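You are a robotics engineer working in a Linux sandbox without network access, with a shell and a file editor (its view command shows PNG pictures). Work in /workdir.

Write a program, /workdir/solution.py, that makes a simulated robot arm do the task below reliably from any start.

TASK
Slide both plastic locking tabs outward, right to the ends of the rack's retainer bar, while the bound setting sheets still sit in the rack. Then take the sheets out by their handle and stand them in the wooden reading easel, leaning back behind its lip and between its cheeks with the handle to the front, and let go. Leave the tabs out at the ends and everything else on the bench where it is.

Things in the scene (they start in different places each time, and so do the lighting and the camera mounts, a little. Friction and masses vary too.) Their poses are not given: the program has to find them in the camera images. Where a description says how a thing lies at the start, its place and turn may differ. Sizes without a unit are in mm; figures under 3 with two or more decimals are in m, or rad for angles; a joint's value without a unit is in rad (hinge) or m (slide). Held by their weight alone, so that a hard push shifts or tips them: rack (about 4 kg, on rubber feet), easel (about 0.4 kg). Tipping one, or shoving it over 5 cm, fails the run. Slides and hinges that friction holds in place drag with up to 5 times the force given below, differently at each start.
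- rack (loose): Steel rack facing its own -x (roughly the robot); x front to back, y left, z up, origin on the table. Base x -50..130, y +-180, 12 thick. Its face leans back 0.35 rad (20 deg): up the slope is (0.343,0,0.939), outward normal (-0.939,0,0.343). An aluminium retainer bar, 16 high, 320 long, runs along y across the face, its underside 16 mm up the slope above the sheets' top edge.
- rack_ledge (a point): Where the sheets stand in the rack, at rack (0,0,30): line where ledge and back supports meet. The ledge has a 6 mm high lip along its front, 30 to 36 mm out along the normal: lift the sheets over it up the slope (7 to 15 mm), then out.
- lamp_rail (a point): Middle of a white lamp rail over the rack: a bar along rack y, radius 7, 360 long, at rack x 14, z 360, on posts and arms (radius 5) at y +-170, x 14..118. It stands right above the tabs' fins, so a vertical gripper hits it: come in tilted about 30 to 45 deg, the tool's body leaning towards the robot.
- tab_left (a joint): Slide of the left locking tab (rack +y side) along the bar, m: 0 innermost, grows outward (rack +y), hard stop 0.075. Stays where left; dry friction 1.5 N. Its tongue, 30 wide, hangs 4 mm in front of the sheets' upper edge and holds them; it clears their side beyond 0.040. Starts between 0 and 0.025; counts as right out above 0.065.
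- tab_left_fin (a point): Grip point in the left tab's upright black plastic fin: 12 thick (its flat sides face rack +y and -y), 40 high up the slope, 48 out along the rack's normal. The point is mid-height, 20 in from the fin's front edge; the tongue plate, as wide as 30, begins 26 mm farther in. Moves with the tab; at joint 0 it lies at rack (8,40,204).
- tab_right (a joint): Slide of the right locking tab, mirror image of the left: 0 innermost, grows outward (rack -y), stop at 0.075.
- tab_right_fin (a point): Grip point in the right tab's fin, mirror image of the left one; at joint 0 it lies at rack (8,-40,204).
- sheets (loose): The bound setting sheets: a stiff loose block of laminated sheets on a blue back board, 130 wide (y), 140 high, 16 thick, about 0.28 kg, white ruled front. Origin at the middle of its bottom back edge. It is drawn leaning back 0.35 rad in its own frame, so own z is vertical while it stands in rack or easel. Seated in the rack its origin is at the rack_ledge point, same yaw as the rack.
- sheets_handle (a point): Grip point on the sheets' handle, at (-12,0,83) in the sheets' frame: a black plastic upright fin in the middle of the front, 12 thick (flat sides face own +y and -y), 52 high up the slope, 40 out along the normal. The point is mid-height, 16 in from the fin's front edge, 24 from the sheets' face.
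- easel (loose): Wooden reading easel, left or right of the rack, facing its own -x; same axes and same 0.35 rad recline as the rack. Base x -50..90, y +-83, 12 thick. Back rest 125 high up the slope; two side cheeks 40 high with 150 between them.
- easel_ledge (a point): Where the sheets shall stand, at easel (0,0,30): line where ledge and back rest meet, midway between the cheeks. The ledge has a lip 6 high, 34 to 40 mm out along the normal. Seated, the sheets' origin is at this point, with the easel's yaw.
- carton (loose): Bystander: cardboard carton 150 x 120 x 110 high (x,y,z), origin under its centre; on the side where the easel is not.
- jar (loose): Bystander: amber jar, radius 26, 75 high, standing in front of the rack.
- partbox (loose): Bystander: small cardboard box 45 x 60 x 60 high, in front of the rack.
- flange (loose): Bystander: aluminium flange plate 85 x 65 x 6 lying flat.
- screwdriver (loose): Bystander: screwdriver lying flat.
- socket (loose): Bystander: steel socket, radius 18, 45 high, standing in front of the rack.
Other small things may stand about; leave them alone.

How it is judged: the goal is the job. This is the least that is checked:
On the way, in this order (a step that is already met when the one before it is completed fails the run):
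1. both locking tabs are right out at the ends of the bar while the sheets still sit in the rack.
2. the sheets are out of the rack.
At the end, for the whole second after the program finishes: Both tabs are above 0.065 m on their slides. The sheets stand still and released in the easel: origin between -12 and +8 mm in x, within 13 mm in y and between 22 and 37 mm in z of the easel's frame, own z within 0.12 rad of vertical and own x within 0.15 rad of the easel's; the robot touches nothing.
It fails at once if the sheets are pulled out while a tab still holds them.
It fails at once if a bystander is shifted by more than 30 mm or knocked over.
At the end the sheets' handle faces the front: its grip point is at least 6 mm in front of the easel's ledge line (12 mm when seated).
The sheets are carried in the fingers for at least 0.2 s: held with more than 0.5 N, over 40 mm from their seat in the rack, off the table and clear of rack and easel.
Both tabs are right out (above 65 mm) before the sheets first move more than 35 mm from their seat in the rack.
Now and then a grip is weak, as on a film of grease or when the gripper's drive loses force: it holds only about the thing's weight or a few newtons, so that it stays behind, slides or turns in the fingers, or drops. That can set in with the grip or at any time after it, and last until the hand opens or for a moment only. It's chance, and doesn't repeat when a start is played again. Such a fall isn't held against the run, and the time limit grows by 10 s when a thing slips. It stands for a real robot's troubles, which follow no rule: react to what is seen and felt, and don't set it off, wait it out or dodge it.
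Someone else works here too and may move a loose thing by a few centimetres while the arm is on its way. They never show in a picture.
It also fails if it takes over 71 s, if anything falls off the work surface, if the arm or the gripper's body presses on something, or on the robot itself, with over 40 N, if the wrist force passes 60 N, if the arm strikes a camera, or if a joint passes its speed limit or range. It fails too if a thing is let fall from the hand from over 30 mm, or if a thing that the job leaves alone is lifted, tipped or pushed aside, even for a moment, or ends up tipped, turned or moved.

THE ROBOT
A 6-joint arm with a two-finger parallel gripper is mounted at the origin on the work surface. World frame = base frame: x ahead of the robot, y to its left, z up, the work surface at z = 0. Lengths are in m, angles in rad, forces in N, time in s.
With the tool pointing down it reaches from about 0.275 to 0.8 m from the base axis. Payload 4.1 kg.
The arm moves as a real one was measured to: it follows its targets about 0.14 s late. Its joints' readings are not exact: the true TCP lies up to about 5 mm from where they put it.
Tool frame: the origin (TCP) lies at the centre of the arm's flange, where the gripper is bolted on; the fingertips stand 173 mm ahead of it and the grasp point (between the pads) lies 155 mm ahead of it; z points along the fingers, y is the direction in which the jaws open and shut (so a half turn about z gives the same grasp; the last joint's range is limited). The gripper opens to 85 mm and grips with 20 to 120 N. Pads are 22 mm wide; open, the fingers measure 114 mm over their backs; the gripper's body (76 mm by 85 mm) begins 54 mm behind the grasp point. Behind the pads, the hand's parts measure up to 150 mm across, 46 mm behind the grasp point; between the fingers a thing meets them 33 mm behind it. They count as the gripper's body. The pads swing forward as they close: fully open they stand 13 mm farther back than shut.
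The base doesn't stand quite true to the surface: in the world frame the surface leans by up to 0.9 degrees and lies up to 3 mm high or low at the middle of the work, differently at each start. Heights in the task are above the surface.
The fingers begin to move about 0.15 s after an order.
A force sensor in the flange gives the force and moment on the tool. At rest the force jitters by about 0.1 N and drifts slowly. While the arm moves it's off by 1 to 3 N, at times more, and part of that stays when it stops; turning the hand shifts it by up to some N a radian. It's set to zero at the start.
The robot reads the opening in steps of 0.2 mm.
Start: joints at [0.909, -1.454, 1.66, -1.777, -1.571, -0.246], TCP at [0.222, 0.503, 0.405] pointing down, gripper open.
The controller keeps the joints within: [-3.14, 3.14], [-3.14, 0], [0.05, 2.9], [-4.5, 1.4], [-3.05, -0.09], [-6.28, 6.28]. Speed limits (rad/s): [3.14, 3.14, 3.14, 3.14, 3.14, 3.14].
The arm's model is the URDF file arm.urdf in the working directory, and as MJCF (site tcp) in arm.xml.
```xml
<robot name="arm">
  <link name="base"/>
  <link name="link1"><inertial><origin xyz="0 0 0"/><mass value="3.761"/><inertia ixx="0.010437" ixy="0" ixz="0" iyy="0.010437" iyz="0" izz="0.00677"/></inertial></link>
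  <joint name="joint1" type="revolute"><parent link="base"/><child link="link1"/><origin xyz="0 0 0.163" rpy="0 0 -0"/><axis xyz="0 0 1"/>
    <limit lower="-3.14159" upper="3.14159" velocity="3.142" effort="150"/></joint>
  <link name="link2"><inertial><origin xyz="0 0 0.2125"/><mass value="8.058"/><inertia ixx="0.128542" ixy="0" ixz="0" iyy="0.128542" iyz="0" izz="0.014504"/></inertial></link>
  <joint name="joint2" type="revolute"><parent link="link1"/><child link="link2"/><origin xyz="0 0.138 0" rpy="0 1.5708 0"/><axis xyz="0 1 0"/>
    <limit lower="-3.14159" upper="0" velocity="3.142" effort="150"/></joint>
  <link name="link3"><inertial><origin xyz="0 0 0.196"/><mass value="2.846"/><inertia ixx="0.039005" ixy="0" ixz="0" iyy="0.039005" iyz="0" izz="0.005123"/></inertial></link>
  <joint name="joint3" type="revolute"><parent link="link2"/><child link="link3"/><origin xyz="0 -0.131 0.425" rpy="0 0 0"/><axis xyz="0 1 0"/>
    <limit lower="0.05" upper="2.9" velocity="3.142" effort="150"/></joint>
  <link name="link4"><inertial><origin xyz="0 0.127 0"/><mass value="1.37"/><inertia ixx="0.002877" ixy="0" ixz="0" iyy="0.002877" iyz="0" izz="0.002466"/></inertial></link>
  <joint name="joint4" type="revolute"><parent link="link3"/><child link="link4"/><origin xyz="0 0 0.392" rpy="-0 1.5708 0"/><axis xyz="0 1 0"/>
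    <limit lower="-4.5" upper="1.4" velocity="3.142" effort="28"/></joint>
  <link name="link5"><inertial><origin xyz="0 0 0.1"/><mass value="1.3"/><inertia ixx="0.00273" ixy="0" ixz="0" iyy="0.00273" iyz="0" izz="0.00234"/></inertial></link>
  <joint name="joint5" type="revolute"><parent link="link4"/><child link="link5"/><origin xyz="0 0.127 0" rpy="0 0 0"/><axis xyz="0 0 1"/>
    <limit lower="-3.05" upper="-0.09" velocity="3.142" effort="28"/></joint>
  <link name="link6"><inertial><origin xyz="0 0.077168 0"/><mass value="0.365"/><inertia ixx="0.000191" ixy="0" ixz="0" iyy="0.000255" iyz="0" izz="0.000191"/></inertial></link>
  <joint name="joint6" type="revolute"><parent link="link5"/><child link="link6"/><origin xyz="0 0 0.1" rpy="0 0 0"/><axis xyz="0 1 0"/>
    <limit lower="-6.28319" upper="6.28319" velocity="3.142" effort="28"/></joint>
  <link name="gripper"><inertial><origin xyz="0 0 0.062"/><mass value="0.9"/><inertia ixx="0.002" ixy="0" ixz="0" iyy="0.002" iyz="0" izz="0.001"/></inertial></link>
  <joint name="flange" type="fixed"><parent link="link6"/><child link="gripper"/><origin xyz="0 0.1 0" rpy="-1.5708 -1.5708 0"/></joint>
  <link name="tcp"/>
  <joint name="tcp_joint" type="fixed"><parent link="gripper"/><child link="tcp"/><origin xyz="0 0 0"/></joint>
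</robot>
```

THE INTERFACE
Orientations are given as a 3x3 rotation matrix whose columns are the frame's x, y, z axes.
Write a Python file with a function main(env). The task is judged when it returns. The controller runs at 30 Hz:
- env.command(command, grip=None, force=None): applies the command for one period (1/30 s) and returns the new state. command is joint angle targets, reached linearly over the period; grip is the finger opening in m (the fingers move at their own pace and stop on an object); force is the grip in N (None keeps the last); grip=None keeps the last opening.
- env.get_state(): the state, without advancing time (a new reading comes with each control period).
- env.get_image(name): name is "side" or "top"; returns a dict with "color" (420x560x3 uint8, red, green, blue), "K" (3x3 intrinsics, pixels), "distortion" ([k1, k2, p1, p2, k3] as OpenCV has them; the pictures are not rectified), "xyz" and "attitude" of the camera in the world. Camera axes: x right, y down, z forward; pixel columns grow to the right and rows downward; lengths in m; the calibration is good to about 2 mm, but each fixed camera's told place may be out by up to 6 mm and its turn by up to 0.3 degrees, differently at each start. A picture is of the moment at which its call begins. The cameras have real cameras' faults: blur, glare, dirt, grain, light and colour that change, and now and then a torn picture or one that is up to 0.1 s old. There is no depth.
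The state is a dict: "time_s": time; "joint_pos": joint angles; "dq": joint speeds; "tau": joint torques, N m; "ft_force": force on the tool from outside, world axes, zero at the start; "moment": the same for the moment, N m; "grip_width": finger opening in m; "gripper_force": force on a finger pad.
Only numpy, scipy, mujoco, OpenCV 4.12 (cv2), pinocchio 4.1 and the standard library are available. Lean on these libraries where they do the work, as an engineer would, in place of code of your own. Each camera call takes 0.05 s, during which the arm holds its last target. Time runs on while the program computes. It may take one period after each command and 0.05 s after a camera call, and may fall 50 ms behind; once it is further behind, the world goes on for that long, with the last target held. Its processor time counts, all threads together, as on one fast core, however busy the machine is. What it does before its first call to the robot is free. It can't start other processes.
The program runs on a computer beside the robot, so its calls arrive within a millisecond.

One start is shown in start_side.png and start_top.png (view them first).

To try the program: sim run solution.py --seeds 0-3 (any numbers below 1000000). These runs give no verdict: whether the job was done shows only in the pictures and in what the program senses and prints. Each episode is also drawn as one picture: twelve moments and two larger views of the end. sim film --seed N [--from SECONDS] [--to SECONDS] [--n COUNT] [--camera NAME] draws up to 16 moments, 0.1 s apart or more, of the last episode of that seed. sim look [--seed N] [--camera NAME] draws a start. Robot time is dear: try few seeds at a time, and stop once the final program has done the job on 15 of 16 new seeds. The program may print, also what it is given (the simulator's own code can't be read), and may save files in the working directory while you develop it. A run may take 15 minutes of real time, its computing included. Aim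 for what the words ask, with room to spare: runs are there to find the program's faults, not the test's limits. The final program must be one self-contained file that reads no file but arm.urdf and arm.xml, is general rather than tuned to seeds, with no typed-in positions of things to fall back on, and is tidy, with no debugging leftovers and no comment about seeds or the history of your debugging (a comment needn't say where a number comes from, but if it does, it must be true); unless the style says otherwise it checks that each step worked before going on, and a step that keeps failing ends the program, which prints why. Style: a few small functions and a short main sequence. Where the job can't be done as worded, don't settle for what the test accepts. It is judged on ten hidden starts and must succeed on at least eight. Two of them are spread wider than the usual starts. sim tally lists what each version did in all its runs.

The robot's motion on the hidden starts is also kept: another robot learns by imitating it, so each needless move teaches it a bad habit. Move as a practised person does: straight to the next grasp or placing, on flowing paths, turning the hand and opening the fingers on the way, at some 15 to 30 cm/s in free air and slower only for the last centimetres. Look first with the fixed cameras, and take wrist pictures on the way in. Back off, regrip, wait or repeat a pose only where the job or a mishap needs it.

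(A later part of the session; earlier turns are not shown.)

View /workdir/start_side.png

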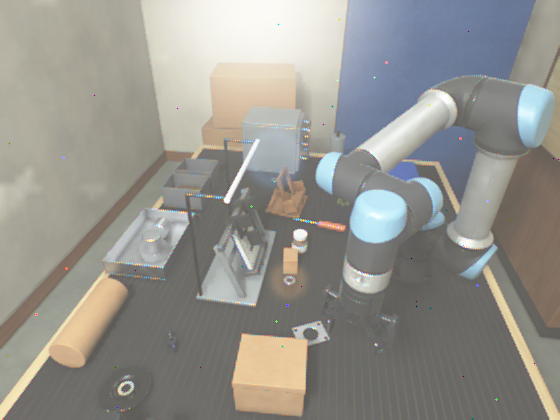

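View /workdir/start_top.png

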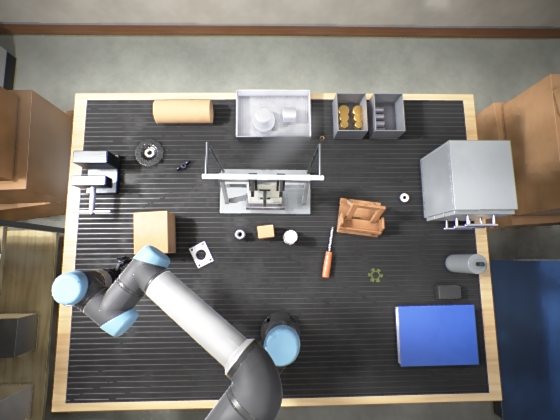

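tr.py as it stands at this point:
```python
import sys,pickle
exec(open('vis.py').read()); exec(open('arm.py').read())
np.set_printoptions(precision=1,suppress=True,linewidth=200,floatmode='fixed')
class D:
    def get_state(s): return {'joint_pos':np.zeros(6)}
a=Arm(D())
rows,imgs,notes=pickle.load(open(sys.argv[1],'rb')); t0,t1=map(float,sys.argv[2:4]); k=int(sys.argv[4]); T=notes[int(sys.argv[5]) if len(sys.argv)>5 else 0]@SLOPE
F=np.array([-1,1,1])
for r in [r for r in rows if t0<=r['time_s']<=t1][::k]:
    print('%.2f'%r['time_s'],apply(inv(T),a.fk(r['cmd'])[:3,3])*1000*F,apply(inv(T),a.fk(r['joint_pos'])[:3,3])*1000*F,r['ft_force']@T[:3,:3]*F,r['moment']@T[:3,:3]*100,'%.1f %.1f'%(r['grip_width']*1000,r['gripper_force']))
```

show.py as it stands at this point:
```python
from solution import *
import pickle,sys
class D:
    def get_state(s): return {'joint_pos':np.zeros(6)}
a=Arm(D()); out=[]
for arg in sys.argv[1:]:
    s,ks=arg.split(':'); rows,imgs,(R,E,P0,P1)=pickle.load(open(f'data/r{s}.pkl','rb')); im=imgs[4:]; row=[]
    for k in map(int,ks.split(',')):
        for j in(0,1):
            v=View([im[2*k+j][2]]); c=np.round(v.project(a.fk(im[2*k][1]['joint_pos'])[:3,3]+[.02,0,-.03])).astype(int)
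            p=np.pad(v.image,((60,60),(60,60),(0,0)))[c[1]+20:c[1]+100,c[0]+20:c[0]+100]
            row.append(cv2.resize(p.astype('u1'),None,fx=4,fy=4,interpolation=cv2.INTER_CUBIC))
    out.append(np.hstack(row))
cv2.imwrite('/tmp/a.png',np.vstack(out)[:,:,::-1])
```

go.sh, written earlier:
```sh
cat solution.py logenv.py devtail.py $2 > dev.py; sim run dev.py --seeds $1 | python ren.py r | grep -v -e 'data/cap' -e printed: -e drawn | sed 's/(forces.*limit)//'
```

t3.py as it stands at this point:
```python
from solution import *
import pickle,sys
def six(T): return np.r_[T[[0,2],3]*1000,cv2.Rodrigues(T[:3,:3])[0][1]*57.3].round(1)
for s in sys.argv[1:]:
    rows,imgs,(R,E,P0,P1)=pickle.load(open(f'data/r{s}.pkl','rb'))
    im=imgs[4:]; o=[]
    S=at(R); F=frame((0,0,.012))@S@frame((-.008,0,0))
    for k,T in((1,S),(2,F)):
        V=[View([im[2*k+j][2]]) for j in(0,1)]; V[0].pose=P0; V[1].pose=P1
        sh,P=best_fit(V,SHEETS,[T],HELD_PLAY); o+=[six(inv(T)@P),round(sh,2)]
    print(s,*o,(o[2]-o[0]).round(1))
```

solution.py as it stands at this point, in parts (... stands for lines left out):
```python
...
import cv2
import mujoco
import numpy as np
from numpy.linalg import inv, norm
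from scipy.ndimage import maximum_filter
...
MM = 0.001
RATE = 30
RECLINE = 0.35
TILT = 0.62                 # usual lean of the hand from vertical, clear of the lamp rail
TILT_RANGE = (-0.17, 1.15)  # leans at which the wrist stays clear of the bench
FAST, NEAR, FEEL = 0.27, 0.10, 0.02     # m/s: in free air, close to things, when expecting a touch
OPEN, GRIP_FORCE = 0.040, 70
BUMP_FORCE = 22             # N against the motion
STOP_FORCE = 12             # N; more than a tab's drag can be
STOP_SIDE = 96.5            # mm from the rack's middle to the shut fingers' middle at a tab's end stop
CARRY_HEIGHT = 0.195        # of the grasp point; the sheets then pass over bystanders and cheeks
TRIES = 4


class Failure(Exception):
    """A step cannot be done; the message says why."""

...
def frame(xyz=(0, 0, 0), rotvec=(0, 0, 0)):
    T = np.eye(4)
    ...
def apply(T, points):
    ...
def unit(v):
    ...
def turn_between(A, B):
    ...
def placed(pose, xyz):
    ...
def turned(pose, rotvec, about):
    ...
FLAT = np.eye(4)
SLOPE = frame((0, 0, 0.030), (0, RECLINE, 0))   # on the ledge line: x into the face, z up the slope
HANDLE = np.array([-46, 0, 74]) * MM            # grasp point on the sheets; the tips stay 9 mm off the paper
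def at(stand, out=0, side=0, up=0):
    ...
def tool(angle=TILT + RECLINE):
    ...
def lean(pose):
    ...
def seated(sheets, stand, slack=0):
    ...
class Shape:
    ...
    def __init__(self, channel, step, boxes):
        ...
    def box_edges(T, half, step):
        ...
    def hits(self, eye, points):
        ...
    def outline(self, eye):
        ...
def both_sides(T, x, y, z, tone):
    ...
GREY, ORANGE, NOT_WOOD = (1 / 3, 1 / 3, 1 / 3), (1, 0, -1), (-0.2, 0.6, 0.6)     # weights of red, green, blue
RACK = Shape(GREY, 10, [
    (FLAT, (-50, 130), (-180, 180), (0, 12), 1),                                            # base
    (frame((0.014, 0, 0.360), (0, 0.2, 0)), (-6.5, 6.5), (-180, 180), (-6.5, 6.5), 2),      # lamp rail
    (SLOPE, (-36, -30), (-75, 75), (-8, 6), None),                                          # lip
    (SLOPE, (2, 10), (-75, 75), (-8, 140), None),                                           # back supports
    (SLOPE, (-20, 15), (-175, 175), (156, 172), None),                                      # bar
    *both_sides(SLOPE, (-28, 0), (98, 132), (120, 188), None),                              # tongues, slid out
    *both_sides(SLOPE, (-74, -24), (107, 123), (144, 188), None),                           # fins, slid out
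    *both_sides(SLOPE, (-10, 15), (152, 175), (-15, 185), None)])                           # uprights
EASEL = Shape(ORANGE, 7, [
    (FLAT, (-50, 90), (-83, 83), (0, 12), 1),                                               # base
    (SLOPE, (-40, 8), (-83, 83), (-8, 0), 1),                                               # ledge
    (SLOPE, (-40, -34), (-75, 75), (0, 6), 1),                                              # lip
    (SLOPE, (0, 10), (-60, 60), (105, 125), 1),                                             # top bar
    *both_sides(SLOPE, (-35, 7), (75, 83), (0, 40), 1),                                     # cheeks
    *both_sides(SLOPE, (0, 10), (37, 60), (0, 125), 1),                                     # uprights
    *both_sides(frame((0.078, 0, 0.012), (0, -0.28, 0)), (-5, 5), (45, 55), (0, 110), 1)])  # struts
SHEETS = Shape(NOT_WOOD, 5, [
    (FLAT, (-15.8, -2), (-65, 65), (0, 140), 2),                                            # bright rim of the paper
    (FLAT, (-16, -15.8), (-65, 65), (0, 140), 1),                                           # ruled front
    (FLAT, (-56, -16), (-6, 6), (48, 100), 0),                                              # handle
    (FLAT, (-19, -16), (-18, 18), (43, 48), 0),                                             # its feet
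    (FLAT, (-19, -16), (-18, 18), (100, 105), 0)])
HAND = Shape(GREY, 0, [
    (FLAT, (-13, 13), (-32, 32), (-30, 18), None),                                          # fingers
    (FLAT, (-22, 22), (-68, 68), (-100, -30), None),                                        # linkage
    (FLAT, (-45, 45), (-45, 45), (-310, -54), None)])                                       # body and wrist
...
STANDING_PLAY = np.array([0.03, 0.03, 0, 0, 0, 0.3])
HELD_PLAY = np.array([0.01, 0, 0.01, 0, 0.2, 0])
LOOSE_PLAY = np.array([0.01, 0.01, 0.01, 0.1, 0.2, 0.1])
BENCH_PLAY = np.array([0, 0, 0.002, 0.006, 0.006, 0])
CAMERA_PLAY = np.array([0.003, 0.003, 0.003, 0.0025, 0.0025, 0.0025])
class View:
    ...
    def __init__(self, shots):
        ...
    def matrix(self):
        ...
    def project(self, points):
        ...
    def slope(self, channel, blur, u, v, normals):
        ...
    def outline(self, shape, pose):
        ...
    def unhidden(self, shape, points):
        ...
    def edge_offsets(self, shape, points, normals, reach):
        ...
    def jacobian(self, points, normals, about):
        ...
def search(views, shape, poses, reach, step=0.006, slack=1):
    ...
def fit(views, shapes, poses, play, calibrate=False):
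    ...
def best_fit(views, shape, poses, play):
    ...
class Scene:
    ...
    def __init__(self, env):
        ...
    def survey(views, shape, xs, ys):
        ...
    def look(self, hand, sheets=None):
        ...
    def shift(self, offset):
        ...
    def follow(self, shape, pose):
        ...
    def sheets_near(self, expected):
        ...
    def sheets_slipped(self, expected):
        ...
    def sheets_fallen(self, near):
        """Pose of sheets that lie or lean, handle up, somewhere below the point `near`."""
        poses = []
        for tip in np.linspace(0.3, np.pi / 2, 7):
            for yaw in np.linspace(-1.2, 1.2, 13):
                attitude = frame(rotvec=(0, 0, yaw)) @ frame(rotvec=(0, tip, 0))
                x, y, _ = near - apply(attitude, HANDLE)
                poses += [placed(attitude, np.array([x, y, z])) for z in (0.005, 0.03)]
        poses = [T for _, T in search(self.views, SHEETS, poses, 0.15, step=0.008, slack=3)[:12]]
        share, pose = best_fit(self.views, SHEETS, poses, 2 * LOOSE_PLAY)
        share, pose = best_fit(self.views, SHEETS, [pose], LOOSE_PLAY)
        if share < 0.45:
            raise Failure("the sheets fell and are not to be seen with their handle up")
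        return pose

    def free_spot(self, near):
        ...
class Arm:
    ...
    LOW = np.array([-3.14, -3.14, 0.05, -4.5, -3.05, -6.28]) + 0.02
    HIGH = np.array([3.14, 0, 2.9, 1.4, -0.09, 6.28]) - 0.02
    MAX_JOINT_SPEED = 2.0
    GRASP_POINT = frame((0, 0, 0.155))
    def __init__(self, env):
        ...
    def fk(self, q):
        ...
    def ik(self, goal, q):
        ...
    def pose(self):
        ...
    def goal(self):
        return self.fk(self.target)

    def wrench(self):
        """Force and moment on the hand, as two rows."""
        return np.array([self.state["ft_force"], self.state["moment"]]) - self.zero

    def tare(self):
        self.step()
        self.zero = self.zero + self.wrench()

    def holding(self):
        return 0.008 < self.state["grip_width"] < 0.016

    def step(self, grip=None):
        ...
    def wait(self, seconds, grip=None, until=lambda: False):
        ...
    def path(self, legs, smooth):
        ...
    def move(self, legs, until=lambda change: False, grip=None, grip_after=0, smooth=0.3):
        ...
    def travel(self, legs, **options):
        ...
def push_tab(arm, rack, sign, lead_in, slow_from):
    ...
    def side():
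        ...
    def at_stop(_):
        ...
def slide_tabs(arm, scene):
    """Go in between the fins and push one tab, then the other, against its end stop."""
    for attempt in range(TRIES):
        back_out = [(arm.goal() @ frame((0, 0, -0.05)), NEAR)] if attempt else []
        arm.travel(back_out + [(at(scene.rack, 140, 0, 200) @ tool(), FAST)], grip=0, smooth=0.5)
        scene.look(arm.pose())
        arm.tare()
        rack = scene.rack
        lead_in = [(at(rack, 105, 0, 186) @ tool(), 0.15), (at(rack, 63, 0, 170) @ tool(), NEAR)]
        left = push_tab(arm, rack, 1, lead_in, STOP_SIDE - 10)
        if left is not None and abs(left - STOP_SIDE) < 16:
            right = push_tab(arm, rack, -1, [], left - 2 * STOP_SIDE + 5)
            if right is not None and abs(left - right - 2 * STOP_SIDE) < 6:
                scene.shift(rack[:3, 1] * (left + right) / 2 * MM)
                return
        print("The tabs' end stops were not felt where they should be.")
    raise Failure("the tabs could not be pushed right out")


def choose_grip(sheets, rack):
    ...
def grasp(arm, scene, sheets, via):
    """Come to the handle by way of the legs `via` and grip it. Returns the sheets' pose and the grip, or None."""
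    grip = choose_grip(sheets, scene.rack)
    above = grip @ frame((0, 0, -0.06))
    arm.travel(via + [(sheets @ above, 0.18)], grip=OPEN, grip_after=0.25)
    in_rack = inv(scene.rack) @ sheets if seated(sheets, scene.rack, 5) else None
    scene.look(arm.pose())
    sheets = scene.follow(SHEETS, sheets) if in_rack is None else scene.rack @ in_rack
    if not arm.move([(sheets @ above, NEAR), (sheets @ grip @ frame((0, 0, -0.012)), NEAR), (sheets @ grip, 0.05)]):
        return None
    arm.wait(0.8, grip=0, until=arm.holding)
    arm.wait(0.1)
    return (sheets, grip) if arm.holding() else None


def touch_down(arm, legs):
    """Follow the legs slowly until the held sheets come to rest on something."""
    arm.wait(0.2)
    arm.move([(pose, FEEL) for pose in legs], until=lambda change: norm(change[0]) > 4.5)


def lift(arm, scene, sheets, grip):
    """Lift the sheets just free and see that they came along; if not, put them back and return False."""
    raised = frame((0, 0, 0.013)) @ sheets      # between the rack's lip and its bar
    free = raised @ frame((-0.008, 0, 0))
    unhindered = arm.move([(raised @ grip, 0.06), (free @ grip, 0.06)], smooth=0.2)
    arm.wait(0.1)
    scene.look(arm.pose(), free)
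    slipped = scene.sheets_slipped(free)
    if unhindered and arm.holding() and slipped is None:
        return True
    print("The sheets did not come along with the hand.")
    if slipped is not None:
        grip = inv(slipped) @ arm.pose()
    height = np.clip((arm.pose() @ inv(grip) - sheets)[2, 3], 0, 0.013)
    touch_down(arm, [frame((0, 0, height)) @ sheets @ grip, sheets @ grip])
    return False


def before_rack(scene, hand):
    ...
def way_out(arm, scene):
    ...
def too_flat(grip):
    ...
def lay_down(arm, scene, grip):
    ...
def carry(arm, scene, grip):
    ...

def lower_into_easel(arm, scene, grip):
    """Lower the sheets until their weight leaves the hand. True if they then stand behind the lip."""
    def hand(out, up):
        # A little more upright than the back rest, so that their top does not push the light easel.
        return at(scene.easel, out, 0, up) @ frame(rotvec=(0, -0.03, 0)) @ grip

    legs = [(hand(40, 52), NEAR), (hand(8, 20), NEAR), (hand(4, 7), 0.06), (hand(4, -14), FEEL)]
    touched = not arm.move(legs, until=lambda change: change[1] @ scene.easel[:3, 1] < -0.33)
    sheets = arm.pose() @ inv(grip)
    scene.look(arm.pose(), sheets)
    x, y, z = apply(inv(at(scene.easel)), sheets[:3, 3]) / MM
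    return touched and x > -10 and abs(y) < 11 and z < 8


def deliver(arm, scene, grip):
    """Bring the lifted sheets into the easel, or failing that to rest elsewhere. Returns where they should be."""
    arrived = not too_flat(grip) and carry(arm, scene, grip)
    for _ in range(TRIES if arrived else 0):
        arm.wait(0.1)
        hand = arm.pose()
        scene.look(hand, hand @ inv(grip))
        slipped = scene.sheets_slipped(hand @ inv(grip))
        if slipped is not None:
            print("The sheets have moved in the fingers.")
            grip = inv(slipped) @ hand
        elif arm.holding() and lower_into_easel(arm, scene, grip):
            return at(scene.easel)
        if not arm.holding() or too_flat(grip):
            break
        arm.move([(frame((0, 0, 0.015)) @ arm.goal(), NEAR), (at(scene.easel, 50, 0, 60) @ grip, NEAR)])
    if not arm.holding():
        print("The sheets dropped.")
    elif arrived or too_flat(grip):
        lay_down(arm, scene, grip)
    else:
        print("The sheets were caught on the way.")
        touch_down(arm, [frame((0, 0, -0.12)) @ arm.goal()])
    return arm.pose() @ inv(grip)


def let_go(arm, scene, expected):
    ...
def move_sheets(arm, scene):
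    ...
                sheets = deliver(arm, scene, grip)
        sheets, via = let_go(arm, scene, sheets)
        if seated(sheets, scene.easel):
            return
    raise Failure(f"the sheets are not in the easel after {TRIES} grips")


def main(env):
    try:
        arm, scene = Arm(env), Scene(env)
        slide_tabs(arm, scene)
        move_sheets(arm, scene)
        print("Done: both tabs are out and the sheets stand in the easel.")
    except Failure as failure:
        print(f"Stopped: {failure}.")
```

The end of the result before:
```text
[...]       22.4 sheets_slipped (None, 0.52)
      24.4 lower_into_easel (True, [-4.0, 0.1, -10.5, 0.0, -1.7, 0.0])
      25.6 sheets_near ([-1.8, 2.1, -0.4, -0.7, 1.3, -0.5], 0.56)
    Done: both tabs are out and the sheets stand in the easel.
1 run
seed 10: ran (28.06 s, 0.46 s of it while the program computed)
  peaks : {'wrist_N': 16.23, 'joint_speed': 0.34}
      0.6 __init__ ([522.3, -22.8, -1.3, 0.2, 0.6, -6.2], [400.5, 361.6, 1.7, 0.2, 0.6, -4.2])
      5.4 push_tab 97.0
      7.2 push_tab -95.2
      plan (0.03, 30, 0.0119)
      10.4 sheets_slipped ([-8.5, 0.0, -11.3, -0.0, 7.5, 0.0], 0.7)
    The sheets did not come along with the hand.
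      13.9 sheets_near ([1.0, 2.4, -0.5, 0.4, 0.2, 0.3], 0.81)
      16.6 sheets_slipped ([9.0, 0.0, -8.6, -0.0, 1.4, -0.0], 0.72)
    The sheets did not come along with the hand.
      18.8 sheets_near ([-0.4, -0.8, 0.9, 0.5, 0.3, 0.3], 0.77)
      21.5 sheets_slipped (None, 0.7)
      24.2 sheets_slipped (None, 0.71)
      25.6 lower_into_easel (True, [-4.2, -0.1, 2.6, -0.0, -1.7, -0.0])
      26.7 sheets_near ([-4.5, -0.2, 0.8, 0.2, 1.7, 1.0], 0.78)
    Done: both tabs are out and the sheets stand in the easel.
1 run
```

```bash
cd /workdir; python tr.py data/r10.pkl 15.4 17.6 2; python show.py 8:4,5,6 10:2,5,6 5:2,3,6 | cat
```

View /tmp/a.png

```text
15.43 [44.8  2.6 73.6] [46.9  2.5 75.0] [-3.2  2.8  0.9] [-2.1 91.8 -0.3] 40.1 0.0
15.49 [44.8  2.6 73.6] [45.7  2.6 74.1] [-3.0  2.6  1.0] [-2.9 93.2 -0.2] 40.1 0.0
15.56 [44.8  2.6 73.6] [45.2  2.6 73.8] [-2.9  2.2  1.3] [-4.0 94.5  0.3] 40.1 0.0
15.62 [44.8  2.6 73.6] [44.9  2.6 73.7] [-3.1  2.4  1.0] [-3.7 93.6 -0.4] 38.6 0.0
15.69 [44.8  2.6 73.6] [44.8  2.6 73.6] [-2.8  2.4  0.8] [-3.8 92.9 -0.0] 29.1 0.0
15.76 [44.8  2.6 73.6] [44.8  2.6 73.6] [-2.9  2.6  1.2] [-3.8 94.1  0.5] 19.2 0.0
15.82 [44.8  2.6 73.6] [44.8  2.6 73.7] [8.6 2.9 4.6] [-45.5 209.8  25.7] 11.0 68.2
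15.89 [44.8  2.6 73.6] [44.9  2.7 73.7] [5.3 2.6 3.2] [-37.8 166.0  32.7] 11.0 68.1
15.96 [45.0  2.6 74.1] [44.9  2.6 73.8] [4.7 2.6 3.3] [-38.0 161.4  32.7] 11.0 68.1
16.02 [45.9  2.6 76.5] [44.9  2.6 73.9] [-1.5  1.5  0.8] [-37.7 121.0   9.2] 11.0 67.7
16.09 [47.3  2.6 80.2] [45.4  2.6 74.8] [-3.7  1.9 -1.5] [-10.3 138.2  -1.3] 11.7 28.9
16.16 [48.9  2.6 83.6] [46.3  2.6 77.1] [-4.4  2.2 -0.6] [ -7.9 106.4   5.1] 11.7 13.2
16.23 [51.6  2.6 85.5] [47.5  2.6 80.2] [-4.2  1.9  0.5] [-11.3 100.3   4.0] 11.7 12.3
16.29 [55.0  2.6 85.8] [49.4  2.6 82.9] [-5.1  2.9  0.4] [-11.0  89.7   5.5] 11.7 11.3
16.36 [57.0  2.6 85.8] [52.1  2.6 84.6] [-4.0  2.5  0.7] [-10.6  86.3   8.9] 11.7 10.3
16.43 [57.4  2.6 85.8] [54.6  2.6 85.3] [-4.3  3.4  1.0] [-8.3 88.0 10.8] 11.7 9.3
16.49 [57.4  2.6 85.8] [56.1  2.6 85.7] [-4.4  3.6  1.1] [-7.2 88.4 13.0] 11.7 8.9
16.66 [57.4  2.6 85.8] [57.2  2.6 85.8] [-4.6  2.7  0.8] [-8.4 85.9 11.9] 11.7 12.0
16.73 [57.4  2.6 85.8] [57.3  2.6 85.8] [-4.7  3.2  0.8] [-8.8 86.6 11.2] 11.7 12.0
16.79 [57.4  2.6 85.8] [57.3  2.6 85.8] [-4.5  3.1  0.8] [-10.2  86.9  10.8] 11.7 12.0
16.86 [57.4  2.6 85.8] [57.3  2.6 85.8] [-4.3  2.9  0.7] [-9.9 87.1 11.3] 11.7 12.0
16.93 [57.3  2.6 85.8] [57.3  2.6 85.8] [-4.6  2.9  0.9] [-10.0  87.1  11.0] 11.7 12.0
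16.99 [57.3  2.6 85.7] [57.3  2.6 85.8] [-4.6  2.4  1.0] [-9.2 88.5 12.4] 11.7 12.1
17.06 [57.1  2.6 85.6] [57.3  2.6 85.8] [-3.8  3.2  1.2] [-7.5 85.4 11.9] 11.7 12.1
17.12 [57.0  2.6 85.5] [57.2  2.6 85.8] [-3.4  2.7  1.0] [-9.7 85.1 10.9] 11.7 12.1
17.19 [56.8  2.6 85.4] [57.1  2.6 85.7] [-3.5  2.7  1.3] [-14.6  92.2   5.7] 11.7 12.2
17.26 [56.7  2.6 85.2] [57.0  2.6 85.5] [-3.2  2.5  0.8] [-16.9  98.6   2.8] 11.7 12.2
17.32 [56.4  2.5 84.7] [56.8  2.6 85.4] [-3.4  2.1  0.3] [-16.5 101.5   2.7] 11.7 12.2
17.39 [56.0  2.5 83.7] [56.6  2.5 85.1] [-2.3  2.1  1.9] [-20.3  92.2   5.5] 11.7 12.9
17.46 [55.6  2.5 82.6] [56.3  2.6 84.6] [-2.8  2.3  2.0] [-16.9  86.0   8.1] 11.7 13.1
17.52 [55.2  2.5 81.6] [55.9  2.5 83.6] [-2.5  2.9  2.1] [-16.0  86.4   8.4] 11.7 13.3
17.59 [55.0  2.5 81.1] [55.5  2.5 82.7] [-2.1  2.4  2.2] [-17.1  86.2   9.4] 11.7 13.5
```

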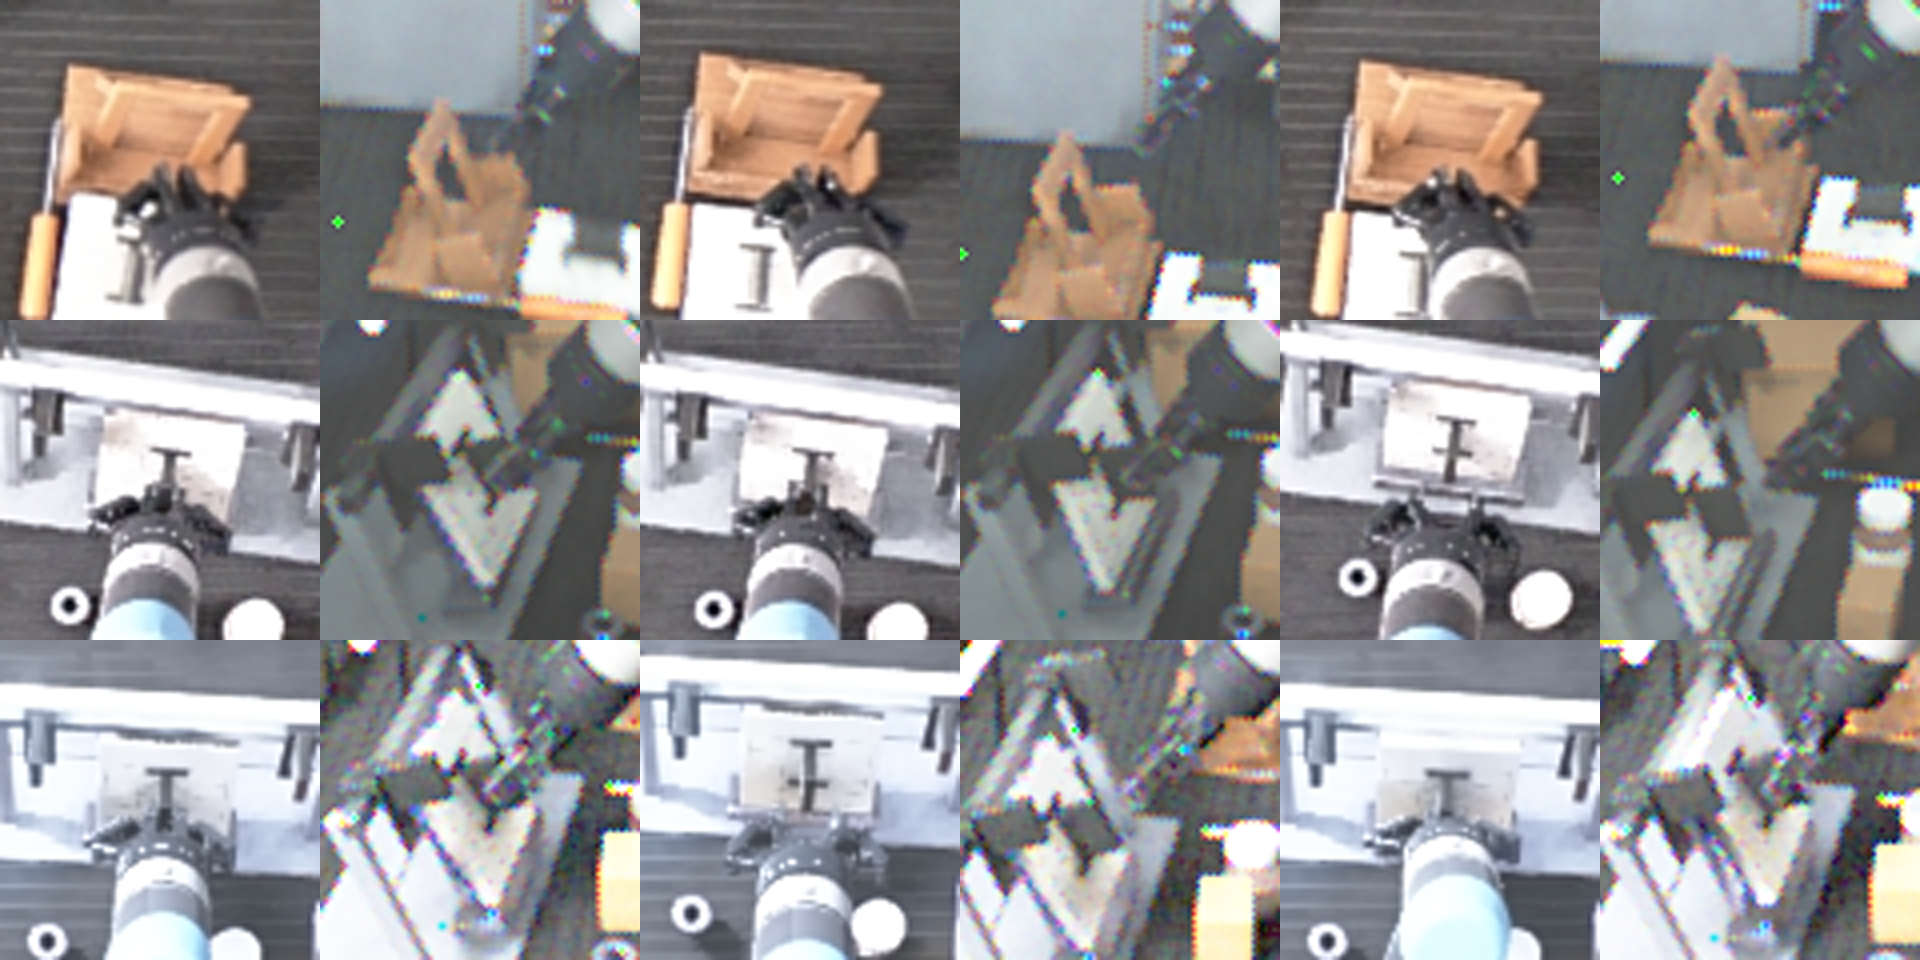

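```bash
cd /workdir; python - <<'E'
s=open('solution.py').read()
def rep(a,b):
    global s
    assert s.count(a)==1,(a,s.count(a)); s=s.replace(a,b)
def between(a,b,new):
    global s
    i=s.index(a); j=s.index(b,i); s=s[:i]+new+s[j:]
rep('''        return 0.008 < self.state["grip_width"] < 0.016
''','''        """Whether the pads press on something as thick as the handle."""
        return 0.008 < self.state["grip_width"] < 0.016 and self.state["gripper_force"] > 0.3
''')
rep('''    def tare(self):
        self.step()
''','''    def tare(self):
''')
rep('''        arm.tare()
        rack = scene.rack''','''        arm.step()
        arm.tare()
        rack = scene.rack''')
rep('''    arm.wait(0.8, grip=0, until=arm.holding)
''','''    arm.wait(0.15, grip=0)
    arm.tare()      # the fingers have not begun to move yet
    arm.wait(0.8, until=arm.holding)
''')
between('def lift(','    print("The sheets did not come','''def firmly_held(arm, sheets):
    """Whether the pads press as ordered and, where the lever is long enough to tell, the hand feels a weight."""
    flange = apply(arm.pose(), -Arm.GRASP_POINT[:3, 3])
    lever = np.cross(apply(sheets, np.array([-0.01, 0, 0.07])) - flange, (0, 0, -1))
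    weighed = norm(lever) < 0.08 or arm.wrench()[1] @ lever / norm(lever) ** 2 > SHEETS_WEIGHT / 2
    return arm.holding() and arm.state["gripper_force"] > GRIP_FORCE / 2 and weighed


def lift(arm, scene, sheets, grip):
    """Lift the sheets just free and check that they came along; if not, put them back and return False."""
    x, y, z = apply(inv(at(scene.rack)) @ sheets, np.array([0, 0, 0.14]))
    under_bar = x > -0.03 and abs(y) < 0.22
    rise = np.clip(0.153 - z, 0.002, 0.013) if under_bar else 0.013     # over the lip, short of the bar
    raised = frame((0, 0, rise)) @ sheets
    free = raised @ frame((-0.008, 0, 0))
    unhindered = arm.move([(raised @ grip, 0.06), (free @ grip, 0.06)], smooth=0.2)
    arm.wait(0.1)
    scene.look(arm.pose(), free)
    slipped = scene.sheets_slipped(free)
    arm.step()
    if unhindered and slipped is None and firmly_held(arm, free):
        return True
''')
rep('0, 0.013)\n    touch_down','0, rise)\n    touch_down')
rep('CARRY_HEIGHT =','SHEETS_WEIGHT = 2.7         # N\nCARRY_HEIGHT =')
rep('np.linspace(-1.2, 1.2, 13)','np.linspace(-2, 2, 21)')
rep('hand(4, -14)','hand(4, -18)')
rep('''    if not arm.holding():
        print("The sheets dropped.")''','''    arm.wait(0.1)
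    if not arm.holding():
        print("The sheets dropped.")''')
open('solution.py','w').write(s)
d=open('devtail.py').read()
d=d.replace("def main(env)","_wrap(None,'firmly_held',lambda r,arm,s: (bool(r),arm.wrench()[1].round(2).tolist()))\ndef main(env)")
open('devtail.py','w').write(d)
E
cat > kin.py <<'E'
# offline reach check of the nominal path over a wider spread than seen
from solution import *
import itertools
class Env:
    def __init__(s): s.q=np.array([0.909,-1.454,1.66,-1.777,-1.571,-0.246]); s.Q=[s.q]
    def get_state(s): return dict(joint_pos=s.q,ft_force=np.zeros(3),moment=np.zeros(3),grip_width=.011,gripper_force=70)
    def command(s,q,grip=None,force=None): s.q=q; s.Q.append(q); return s.get_state()
class Sc: pass
worst=0;bad=0;lo=np.full(6,9.);hi=-lo
for rx,ry,ra,side,ex,ea in itertools.product((.39,.43,.66),(-.14,0,.14),(-.25,.25),(1,-1),(-.02,-.15),(-.3,.3)):
    e=Env(); a=Arm(e); sc=Sc(); R=sc.rack=frame((rx,ry,0),(0,0,ra)); sc.easel=frame((max(rx+ex,.33),ry+side*.35,0),(0,0,ea))
    try:
        a.move([(at(R,140,0,200)@tool(),FAST)],smooth=.5); a.move([(at(R,63,y,170)@tool(),.15) for y in(0,110,-110)])
        g=choose_grip(at(R),R); a.move([(at(R)@g@frame((0,0,-.06)),.18),(at(R)@g,.1)]); carry(a,sc,g)
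        a.move([(at(sc.easel)@g,.1),(at(sc.easel)@g@frame((0,0,-.07)),.16)])
    except Failure as f: bad+=1; print(rx,ry,ra,side,ex,ea,f); continue
    Q=np.array(e.Q); worst=max(worst,abs(np.diff(Q,axis=0)).max()*30); lo=np.minimum(lo,Q.min(0)); hi=np.maximum(hi,Q.max(0))
print(bad,worst,lo.round(2),hi.round(2))
E
python kin.py; bash go.sh 14-19
```

```text
0 1.9998131991648793 [-1.65 -2.86  1.35 -3.11 -2.13 -2.  ] [ 1.06 -0.86  2.72 -1.14 -0.95  1.32]
seed 14: ran (17.71 s, 1.04 s of it while the program computed)
  peaks : {'wrist_N': 15.63, 'joint_speed': 0.38}
      0.8 __init__ ([517.1, 71.9, 0.7, -0.0, -0.3, 6.4], [407.5, 436.1, -0.1, -0.0, -0.3, -9.9])
      5.4 push_tab 97.9
      7.2 push_tab -94.3
      10.6 sheets_slipped (None, 0.5)
      10.7 firmly_held (True, [-0.09, 0.58, -0.02])
      13.5 sheets_slipped (None, 0.45)
      15.2 lower_into_easel (True, [-3.9, -0.1, -3.7, -0.0, -1.7, -0.0])
      16.4 sheets_near ([0.4, 0.5, 0.1, -0.3, -0.1, 1.3], 0.54)
    Done: both tabs are out and the sheets stand in the easel.
seed 15: ran (16.87 s, 0.71 s of it while the program computed)
  peaks : {'wrist_N': 18.54, 'joint_speed': 0.28}
      0.7 __init__ ([485.1, 46.6, -0.8, 0.3, 0.1, -8.0], [388.3, 400.8, 0.8, 0.3, 0.0, 7.6])
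      5.2 push_tab 97.0
      7.0 push_tab -95.4
      10.4 sheets_slipped (None, 0.57)
      10.4 firmly_held (True, [0.05, 0.49, -0.0])
      12.9 sheets_slipped (None, 0.7)
      14.4 lower_into_easel (True, [-4.0, -0.0, 0.4, -0.0, -1.7, -0.0])
      15.5 sheets_near ([-0.3, -1.3, 4.0, 1.0, 0.1, 0.0], 0.59)
    Done: both tabs are out and the sheets stand in the easel.
seed 16: ran (18.21 s, 0.91 s of it while the program computed)
  peaks : {'wrist_N': 15.23, 'joint_speed': 0.29}; upsets: ['easel was moved 20 mm at 1.7 s']
      0.7 __init__ ([542.1, -53.5, 1.4, -0.2, 0.1, -2.6], [421.2, 316.7, 0.3, -0.2, 0.1, 4.1])
      3.6 follow ('easel', [18.6, -6.9, 0.0, 0.0, -0.0, -0.0], 0.8)
      6.2 push_tab 106.2
      8.0 push_tab -85.9
      11.4 sheets_slipped (None, 0.55)
      11.4 firmly_held (True, [0.03, 0.5, 0.02])
      14.1 sheets_slipped (None, 0.67)
      15.7 lower_into_easel (True, [-4.0, -0.1, -2.5, -0.0, -1.7, -0.0])
      16.9 sheets_near ([-1.7, 3.3, 2.4, 1.5, 0.3, 0.6], 0.55)
    Done: both tabs are out and the sheets stand in the easel.
seed 17: ran (17.04 s, 0.84 s of it while the program computed)
  peaks : {'wrist_N': 15.83, 'joint_speed': 0.3}
      0.7 __init__ ([503.4, 80.3, 0.8, 0.2, -0.1, -2.4], [415.2, 434.8, 1.8, 0.2, -0.1, 2.0])
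      5.3 push_tab 98.5
      7.0 push_tab -93.8
      10.4 sheets_slipped (None, 0.7)
      10.4 firmly_held (True, [0.07, 0.51, 0.06])
      13.1 sheets_slipped (None, 0.61)
      14.5 lower_into_easel (True, [-4.0, -0.0, 1.1, 0.0, -1.7, -0.0])
      15.7 sheets_near ([-1.1, 0.4, 3.7, 0.5, 0.3, 0.2], 0.68)
    Done: both tabs are out and the sheets stand in the easel.
seed 18: ran (17.27 s, 0.77 s of it while the program computed)
  peaks : {'wrist_N': 15.9, 'joint_speed': 0.31}; upsets: ['easel was moved 35 mm at 12.2 s']
      0.7 __init__ ([488.7, -10.3, 0.1, -0.0, -0.5, -7.2], [414.4, 318.4, -0.7, -0.1, -0.5, 4.9])
      5.4 push_tab 94.2
      7.1 push_tab -97.8
      10.6 sheets_slipped (None, 0.46)
      10.6 firmly_held (True, [0.05, 0.56, -0.01])
      13.0 follow ('easel', [33.5, 13.7, -0.3, -0.0, -0.0, -0.1], 0.52)
      13.0 sheets_slipped (None, 0.63)
      14.8 lower_into_easel (True, [-4.0, -0.0, -0.5, -0.0, -1.7, 0.0])
      16.0 sheets_near ([-2.3, -2.9, 4.7, 0.0, 0.2, 1.0], 0.53)
    Done: both tabs are out and the sheets stand in the easel.
seed 19: ran (16.43 s, 0.43 s of it while the program computed)
  peaks : {'wrist_N': 14.86, 'joint_speed': 0.25}
      0.6 __init__ ([569.2, 35.9, -0.1, 0.2, -0.5, -7.5], [479.8, 383.3, 0.3, 0.2, -0.5, -1.8])
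      5.2 push_tab 93.8
      6.8 push_tab -94.9
      10.0 sheets_slipped (None, 0.67)
      10.0 firmly_held (True, [0.06, 0.47, 0.0])
      12.5 sheets_slipped (None, 0.63)
      14.0 lower_into_easel (True, [-4.1, -0.1, 0.6, -0.0, -1.7, -0.0])
      15.1 sheets_near ([-1.6, -2.2, 3.0, 0.2, -0.1, 0.5], 0.58)
    Done: both tabs are out and the sheets stand in the easel.
6 run
```

```bash
cd /workdir; python tr.py data/r19.pkl 3.9 7.1 2 | cut -c1-130; python - <<'E'
from solution import *
import pickle
class D:
    def get_state(s): return {'joint_pos':np.zeros(6)}
a=Arm(D()); im=np.full((600,1800,3),255,'u1')
for k,s in enumerate((17,18)):
    rows,_,_=pickle.load(open(f'data/r{s}.pkl','rb')); t=np.array([r['time_s'] for r in rows]); P=np.array([a.fk(r['joint_pos'])[:3,3] for r in rows])
    v=norm(np.diff(P,axis=0),axis=1)/np.diff(t)
    cv2.polylines(im,[np.int32(np.c_[t[1:]*100,290+300*k-v*900])],False,(0,0,0))
    for i in range(18): cv2.putText(im,str(i),(i*100,299+300*k),0,.4,(0,0,255))
    print([(round(t[i],1),round(d,2)) for i,d in enumerate(np.diff(t)) if d>.04])
cv2.imwrite('/tmp/a.png',im)
E
```

View /tmp/a.png

```text
3.90 [ 78.6   0.0 175.9] [ 91.3  -0.0 180.9] [-0.7 -0.7  0.6] [-1.4 96.9  0.8] 0.0 0.0
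3.97 [ 72.5   0.1 173.6] [ 85.0  -0.0 178.4] [ 0.2  0.0 -0.3] [-1.4 96.1  0.9] 0.0 0.0
4.03 [ 67.2   1.6 171.6] [ 78.7   0.0 176.0] [-0.2 -0.6 -0.2] [-2.4 96.2  0.2] 0.0 0.0
4.10 [ 64.1   6.6 170.4] [ 72.9   0.7 173.8] [-0.8 -2.2  0.5] [-5.5 96.1 -3.7] 0.0 0.0
4.17 [ 63.1  15.0 170.0] [ 68.3   3.2 172.0] [-1.0 -1.2  0.9] [-6.8 95.5 -7.7] 0.0 0.0
4.23 [ 63.0  24.9 170.0] [ 65.4   8.6 170.8] [-1.6 -1.8  0.6] [-7.6 94.2 -6.6] 0.0 0.0
4.30 [ 63.0  34.9 170.0] [ 63.9  16.3 170.2] [ 0.2 -1.2  0.4] [-4.2 95.1 -3.2] 0.0 0.0
4.37 [ 63.0  44.9 170.0] [ 63.3  25.3 170.1] [-1.0 -2.3  1.2] [-4.2 95.4 -0.1] 0.0 0.0
4.43 [ 63.0  54.9 170.0] [ 63.0  35.0 170.1] [0.4 0.2 2.2] [-1.7 96.8  0.0] 0.0 0.0
4.50 [ 63.0  64.9 170.0] [ 62.9  44.6 170.1] [ 0.2 -4.2  1.3] [-50.3 105.6 -71.1] -0.0 1.6
4.57 [ 63.0  74.5 170.0] [ 62.9  54.5 170.1] [ 1.8 -4.8  1.8] [-50.3 113.5 -68.2] -0.0 1.7
4.63 [ 63.0  82.3 170.0] [ 62.9  64.3 170.1] [ 0.6 -4.1  1.1] [-47.4 118.0 -64.6] -0.0 1.8
4.70 [ 63.0  86.8 170.0] [ 62.9  73.3 170.1] [ 2.1 -5.3  1.0] [-43.4 118.1 -58.4] -0.0 1.9
4.77 [ 63.0  88.9 170.0] [ 62.9  80.3 170.1] [ 1.6 -4.2  0.5] [-40.9 114.9 -54.2] -0.0 1.8
4.83 [ 63.0  90.3 170.0] [ 63.0  84.9 170.2] [ 2.1 -4.7  1.0] [-39.8 112.9 -53.2] -0.0 1.9
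4.90 [ 63.0  91.6 170.0] [ 63.0  87.7 170.2] [ 1.9 -4.2  1.6] [-39.9 110.6 -55.9] -0.0 1.9
4.97 [ 63.0  93.0 170.0] [ 63.0  89.7 170.1] [ 1.6 -4.6  1.3] [-41.6 110.9 -56.5] -0.0 1.9
5.03 [ 63.0  94.3 170.0] [ 63.0  91.2 170.2] [ 1.5 -4.4  1.3] [-40.9 110.2 -57.9] -0.0 2.0
5.10 [ 63.0  95.6 170.0] [ 63.0  92.6 170.2] [ 2.1 -4.2  1.2] [-40.7 110.7 -57.7] -0.0 2.0
5.17 [ 63.0  97.0 170.0] [ 63.0  93.8 170.1] [  2.3 -11.0   1.6] [-117.6  122.3 -172.5] -0.0 3.6
5.23 [ 63.0  93.2 170.1] [ 62.9  94.3 170.2] [  3.8 -12.9   2.1] [-157.8  133.3 -233.2] -0.0 4.8
5.30 [ 63.0  90.1 170.1] [ 62.9  93.6 170.2] [ 3.4 -7.7  1.9] [ -84.2  127.7 -122.7] -0.0 3.3
5.37 [ 63.0  83.2 170.1] [ 63.0  92.2 170.3] [1.1 0.4 2.0] [ 15.1 105.2  25.6] -0.0 0.8
5.43 [ 63.0  73.8 170.1] [ 63.0  88.2 170.1] [-0.9 -0.3  0.6] [ 5.3 96.4  9.1] 0.0 0.0
5.50 [ 63.0  63.8 170.1] [ 62.9  81.4 170.1] [-1.1 -0.1 -0.0] [ 2.6 95.4  5.7] 0.0 0.0
5.57 [ 63.0  53.8 170.1] [ 62.9  72.9 170.1] [ 0.0  0.0 -0.1] [ 1.2 96.3  3.0] 0.0 0.0
5.63 [ 63.0  43.8 170.1] [ 62.9  63.4 170.1] [-0.2 -1.5 -0.9] [-0.5 96.1  1.6] 0.0 0.0
5.70 [ 63.0  33.8 170.1] [ 62.8  53.6 170.1] [-1.3 -0.0  1.2] [-0.2 96.0  0.2] 0.0 0.0
5.77 [ 63.0  23.8 170.1] [ 62.8  43.7 170.1] [-1.0 -1.6  0.3] [-0.9 95.9  0.2] 0.0 0.0
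5.83 [ 63.0  13.8 170.1] [ 62.9  33.7 170.1] [ 0.6 -0.4  1.3] [-0.7 96.1  0.1] 0.0 0.0
5.90 [ 63.0   3.8 170.1] [ 62.8  23.7 170.1] [1.5 1.1 1.0] [-0.7 96.1  0.6] 0.0 0.0
5.97 [ 63.0  -6.2 170.1] [ 62.8  13.7 170.1] [-0.1 -0.7  0.7] [-1.6 95.5  0.6] 0.0 0.0
6.03 [ 63.0 -16.2 170.1] [ 62.8   3.7 170.1] [-0.0  0.2  0.0] [-0.3 96.6 -0.3] 0.0 0.0
6.10 [ 63.0 -26.2 170.0] [ 62.8  -6.3 170.1] [-1.5 -1.3 -0.2] [-0.3 95.9 -0.1] 0.0 0.0
6.17 [ 63.0 -36.2 170.0] [ 62.8 -16.3 170.1] [-1.5 -0.6 -0.6] [-1.2 95.3  0.2] 0.0 0.0
6.23 [ 63.0 -46.2 170.0] [ 62.9 -26.2 170.1] [-0.3 -0.5  0.2] [-1.3 96.6  0.4] 0.0 0.0
6.30 [ 63.0 -56.2 170.0] [ 62.9 -36.2 170.1] [-0.2 -1.3 -0.2] [-0.8 95.8 -0.0] 0.0 0.0
6.37 [ 63.0 -66.2 170.0] [ 62.9 -46.0 170.1] [-0.3  2.2  2.3] [41.2 95.9 63.0] -0.0 1.2
6.43 [ 63.0 -76.2 170.0] [ 62.9 -56.0 170.2] [0.1 2.6 1.9] [40.2 92.0 63.9] -0.0 1.2
6.50 [ 63.0 -85.4 170.0] [ 62.9 -65.9 170.1] [-1.0  3.5  1.3] [38.9 89.7 62.8] -0.0 1.2
6.57 [ 63.0 -92.1 170.0] [ 62.9 -75.5 170.1] [1.8 3.4 1.9] [35.8 89.0 59.3] -0.0 1.3
6.63 [ 63.0 -95.5 170.0] [ 62.9 -83.8 170.1] [-0.2  1.7  1.6] [31.9 87.0 54.0] -0.0 1.2
6.70 [ 63.0 -97.2 170.0] [ 62.9 -90.0 170.1] [-0.7  2.6  0.8] [30.3 86.1 49.9] -0.0 1.1
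6.77 [ 63.0 -98.5 170.0] [ 62.9 -93.8 170.1] [-0.0  5.2  2.2] [ 71.7  88.3 112.3] -0.0 2.3
6.83 [ 63.0 -94.8 170.1] [ 63.0 -95.5 170.1] [ 2.3 17.9  2.7] [235.3  97.5 354.9] -0.0 8.1
6.90 [ 63.5 -93.3 169.1] [ 63.0 -95.3 170.2] [ 0.7 10.5  2.8] [133.2  73.1 205.2] -0.0 4.4
6.97 [ 65.2 -88.5 166.0] [ 63.2 -94.4 170.0] [-0.6  1.4  4.2] [23.1 38.6 46.0] -0.0 1.9
7.03 [ 68.0 -80.3 160.6] [ 64.1 -91.9 168.3] [-1.5 -2.0  0.9] [-8.4 87.8 -8.3] -0.0 0.0
7.10 [ 71.3 -70.8 154.3] [ 65.8 -86.6 164.7] [ 0.0 -1.2  1.5] [-7.4 89.5 -6.1] 0.0 0.0
[(np.float64(3.0), np.float64(0.13)), (np.float64(8.0), np.float64(0.18)), (np.float64(10.2), np.float64(0.22)), (np.float64(12.9), np.float64(0.25)), (np.float64(14.4), np.float64(0.13))]
[(np.float64(3.2), np.float64(0.19)), (np.float64(8.1), np.float64(0.13)), (np.float64(10.3), np.float64(0.34)), (np.float64(12.9), np.float64(0.13)), (np.float64(14.7), np.float64(0.13))]
```

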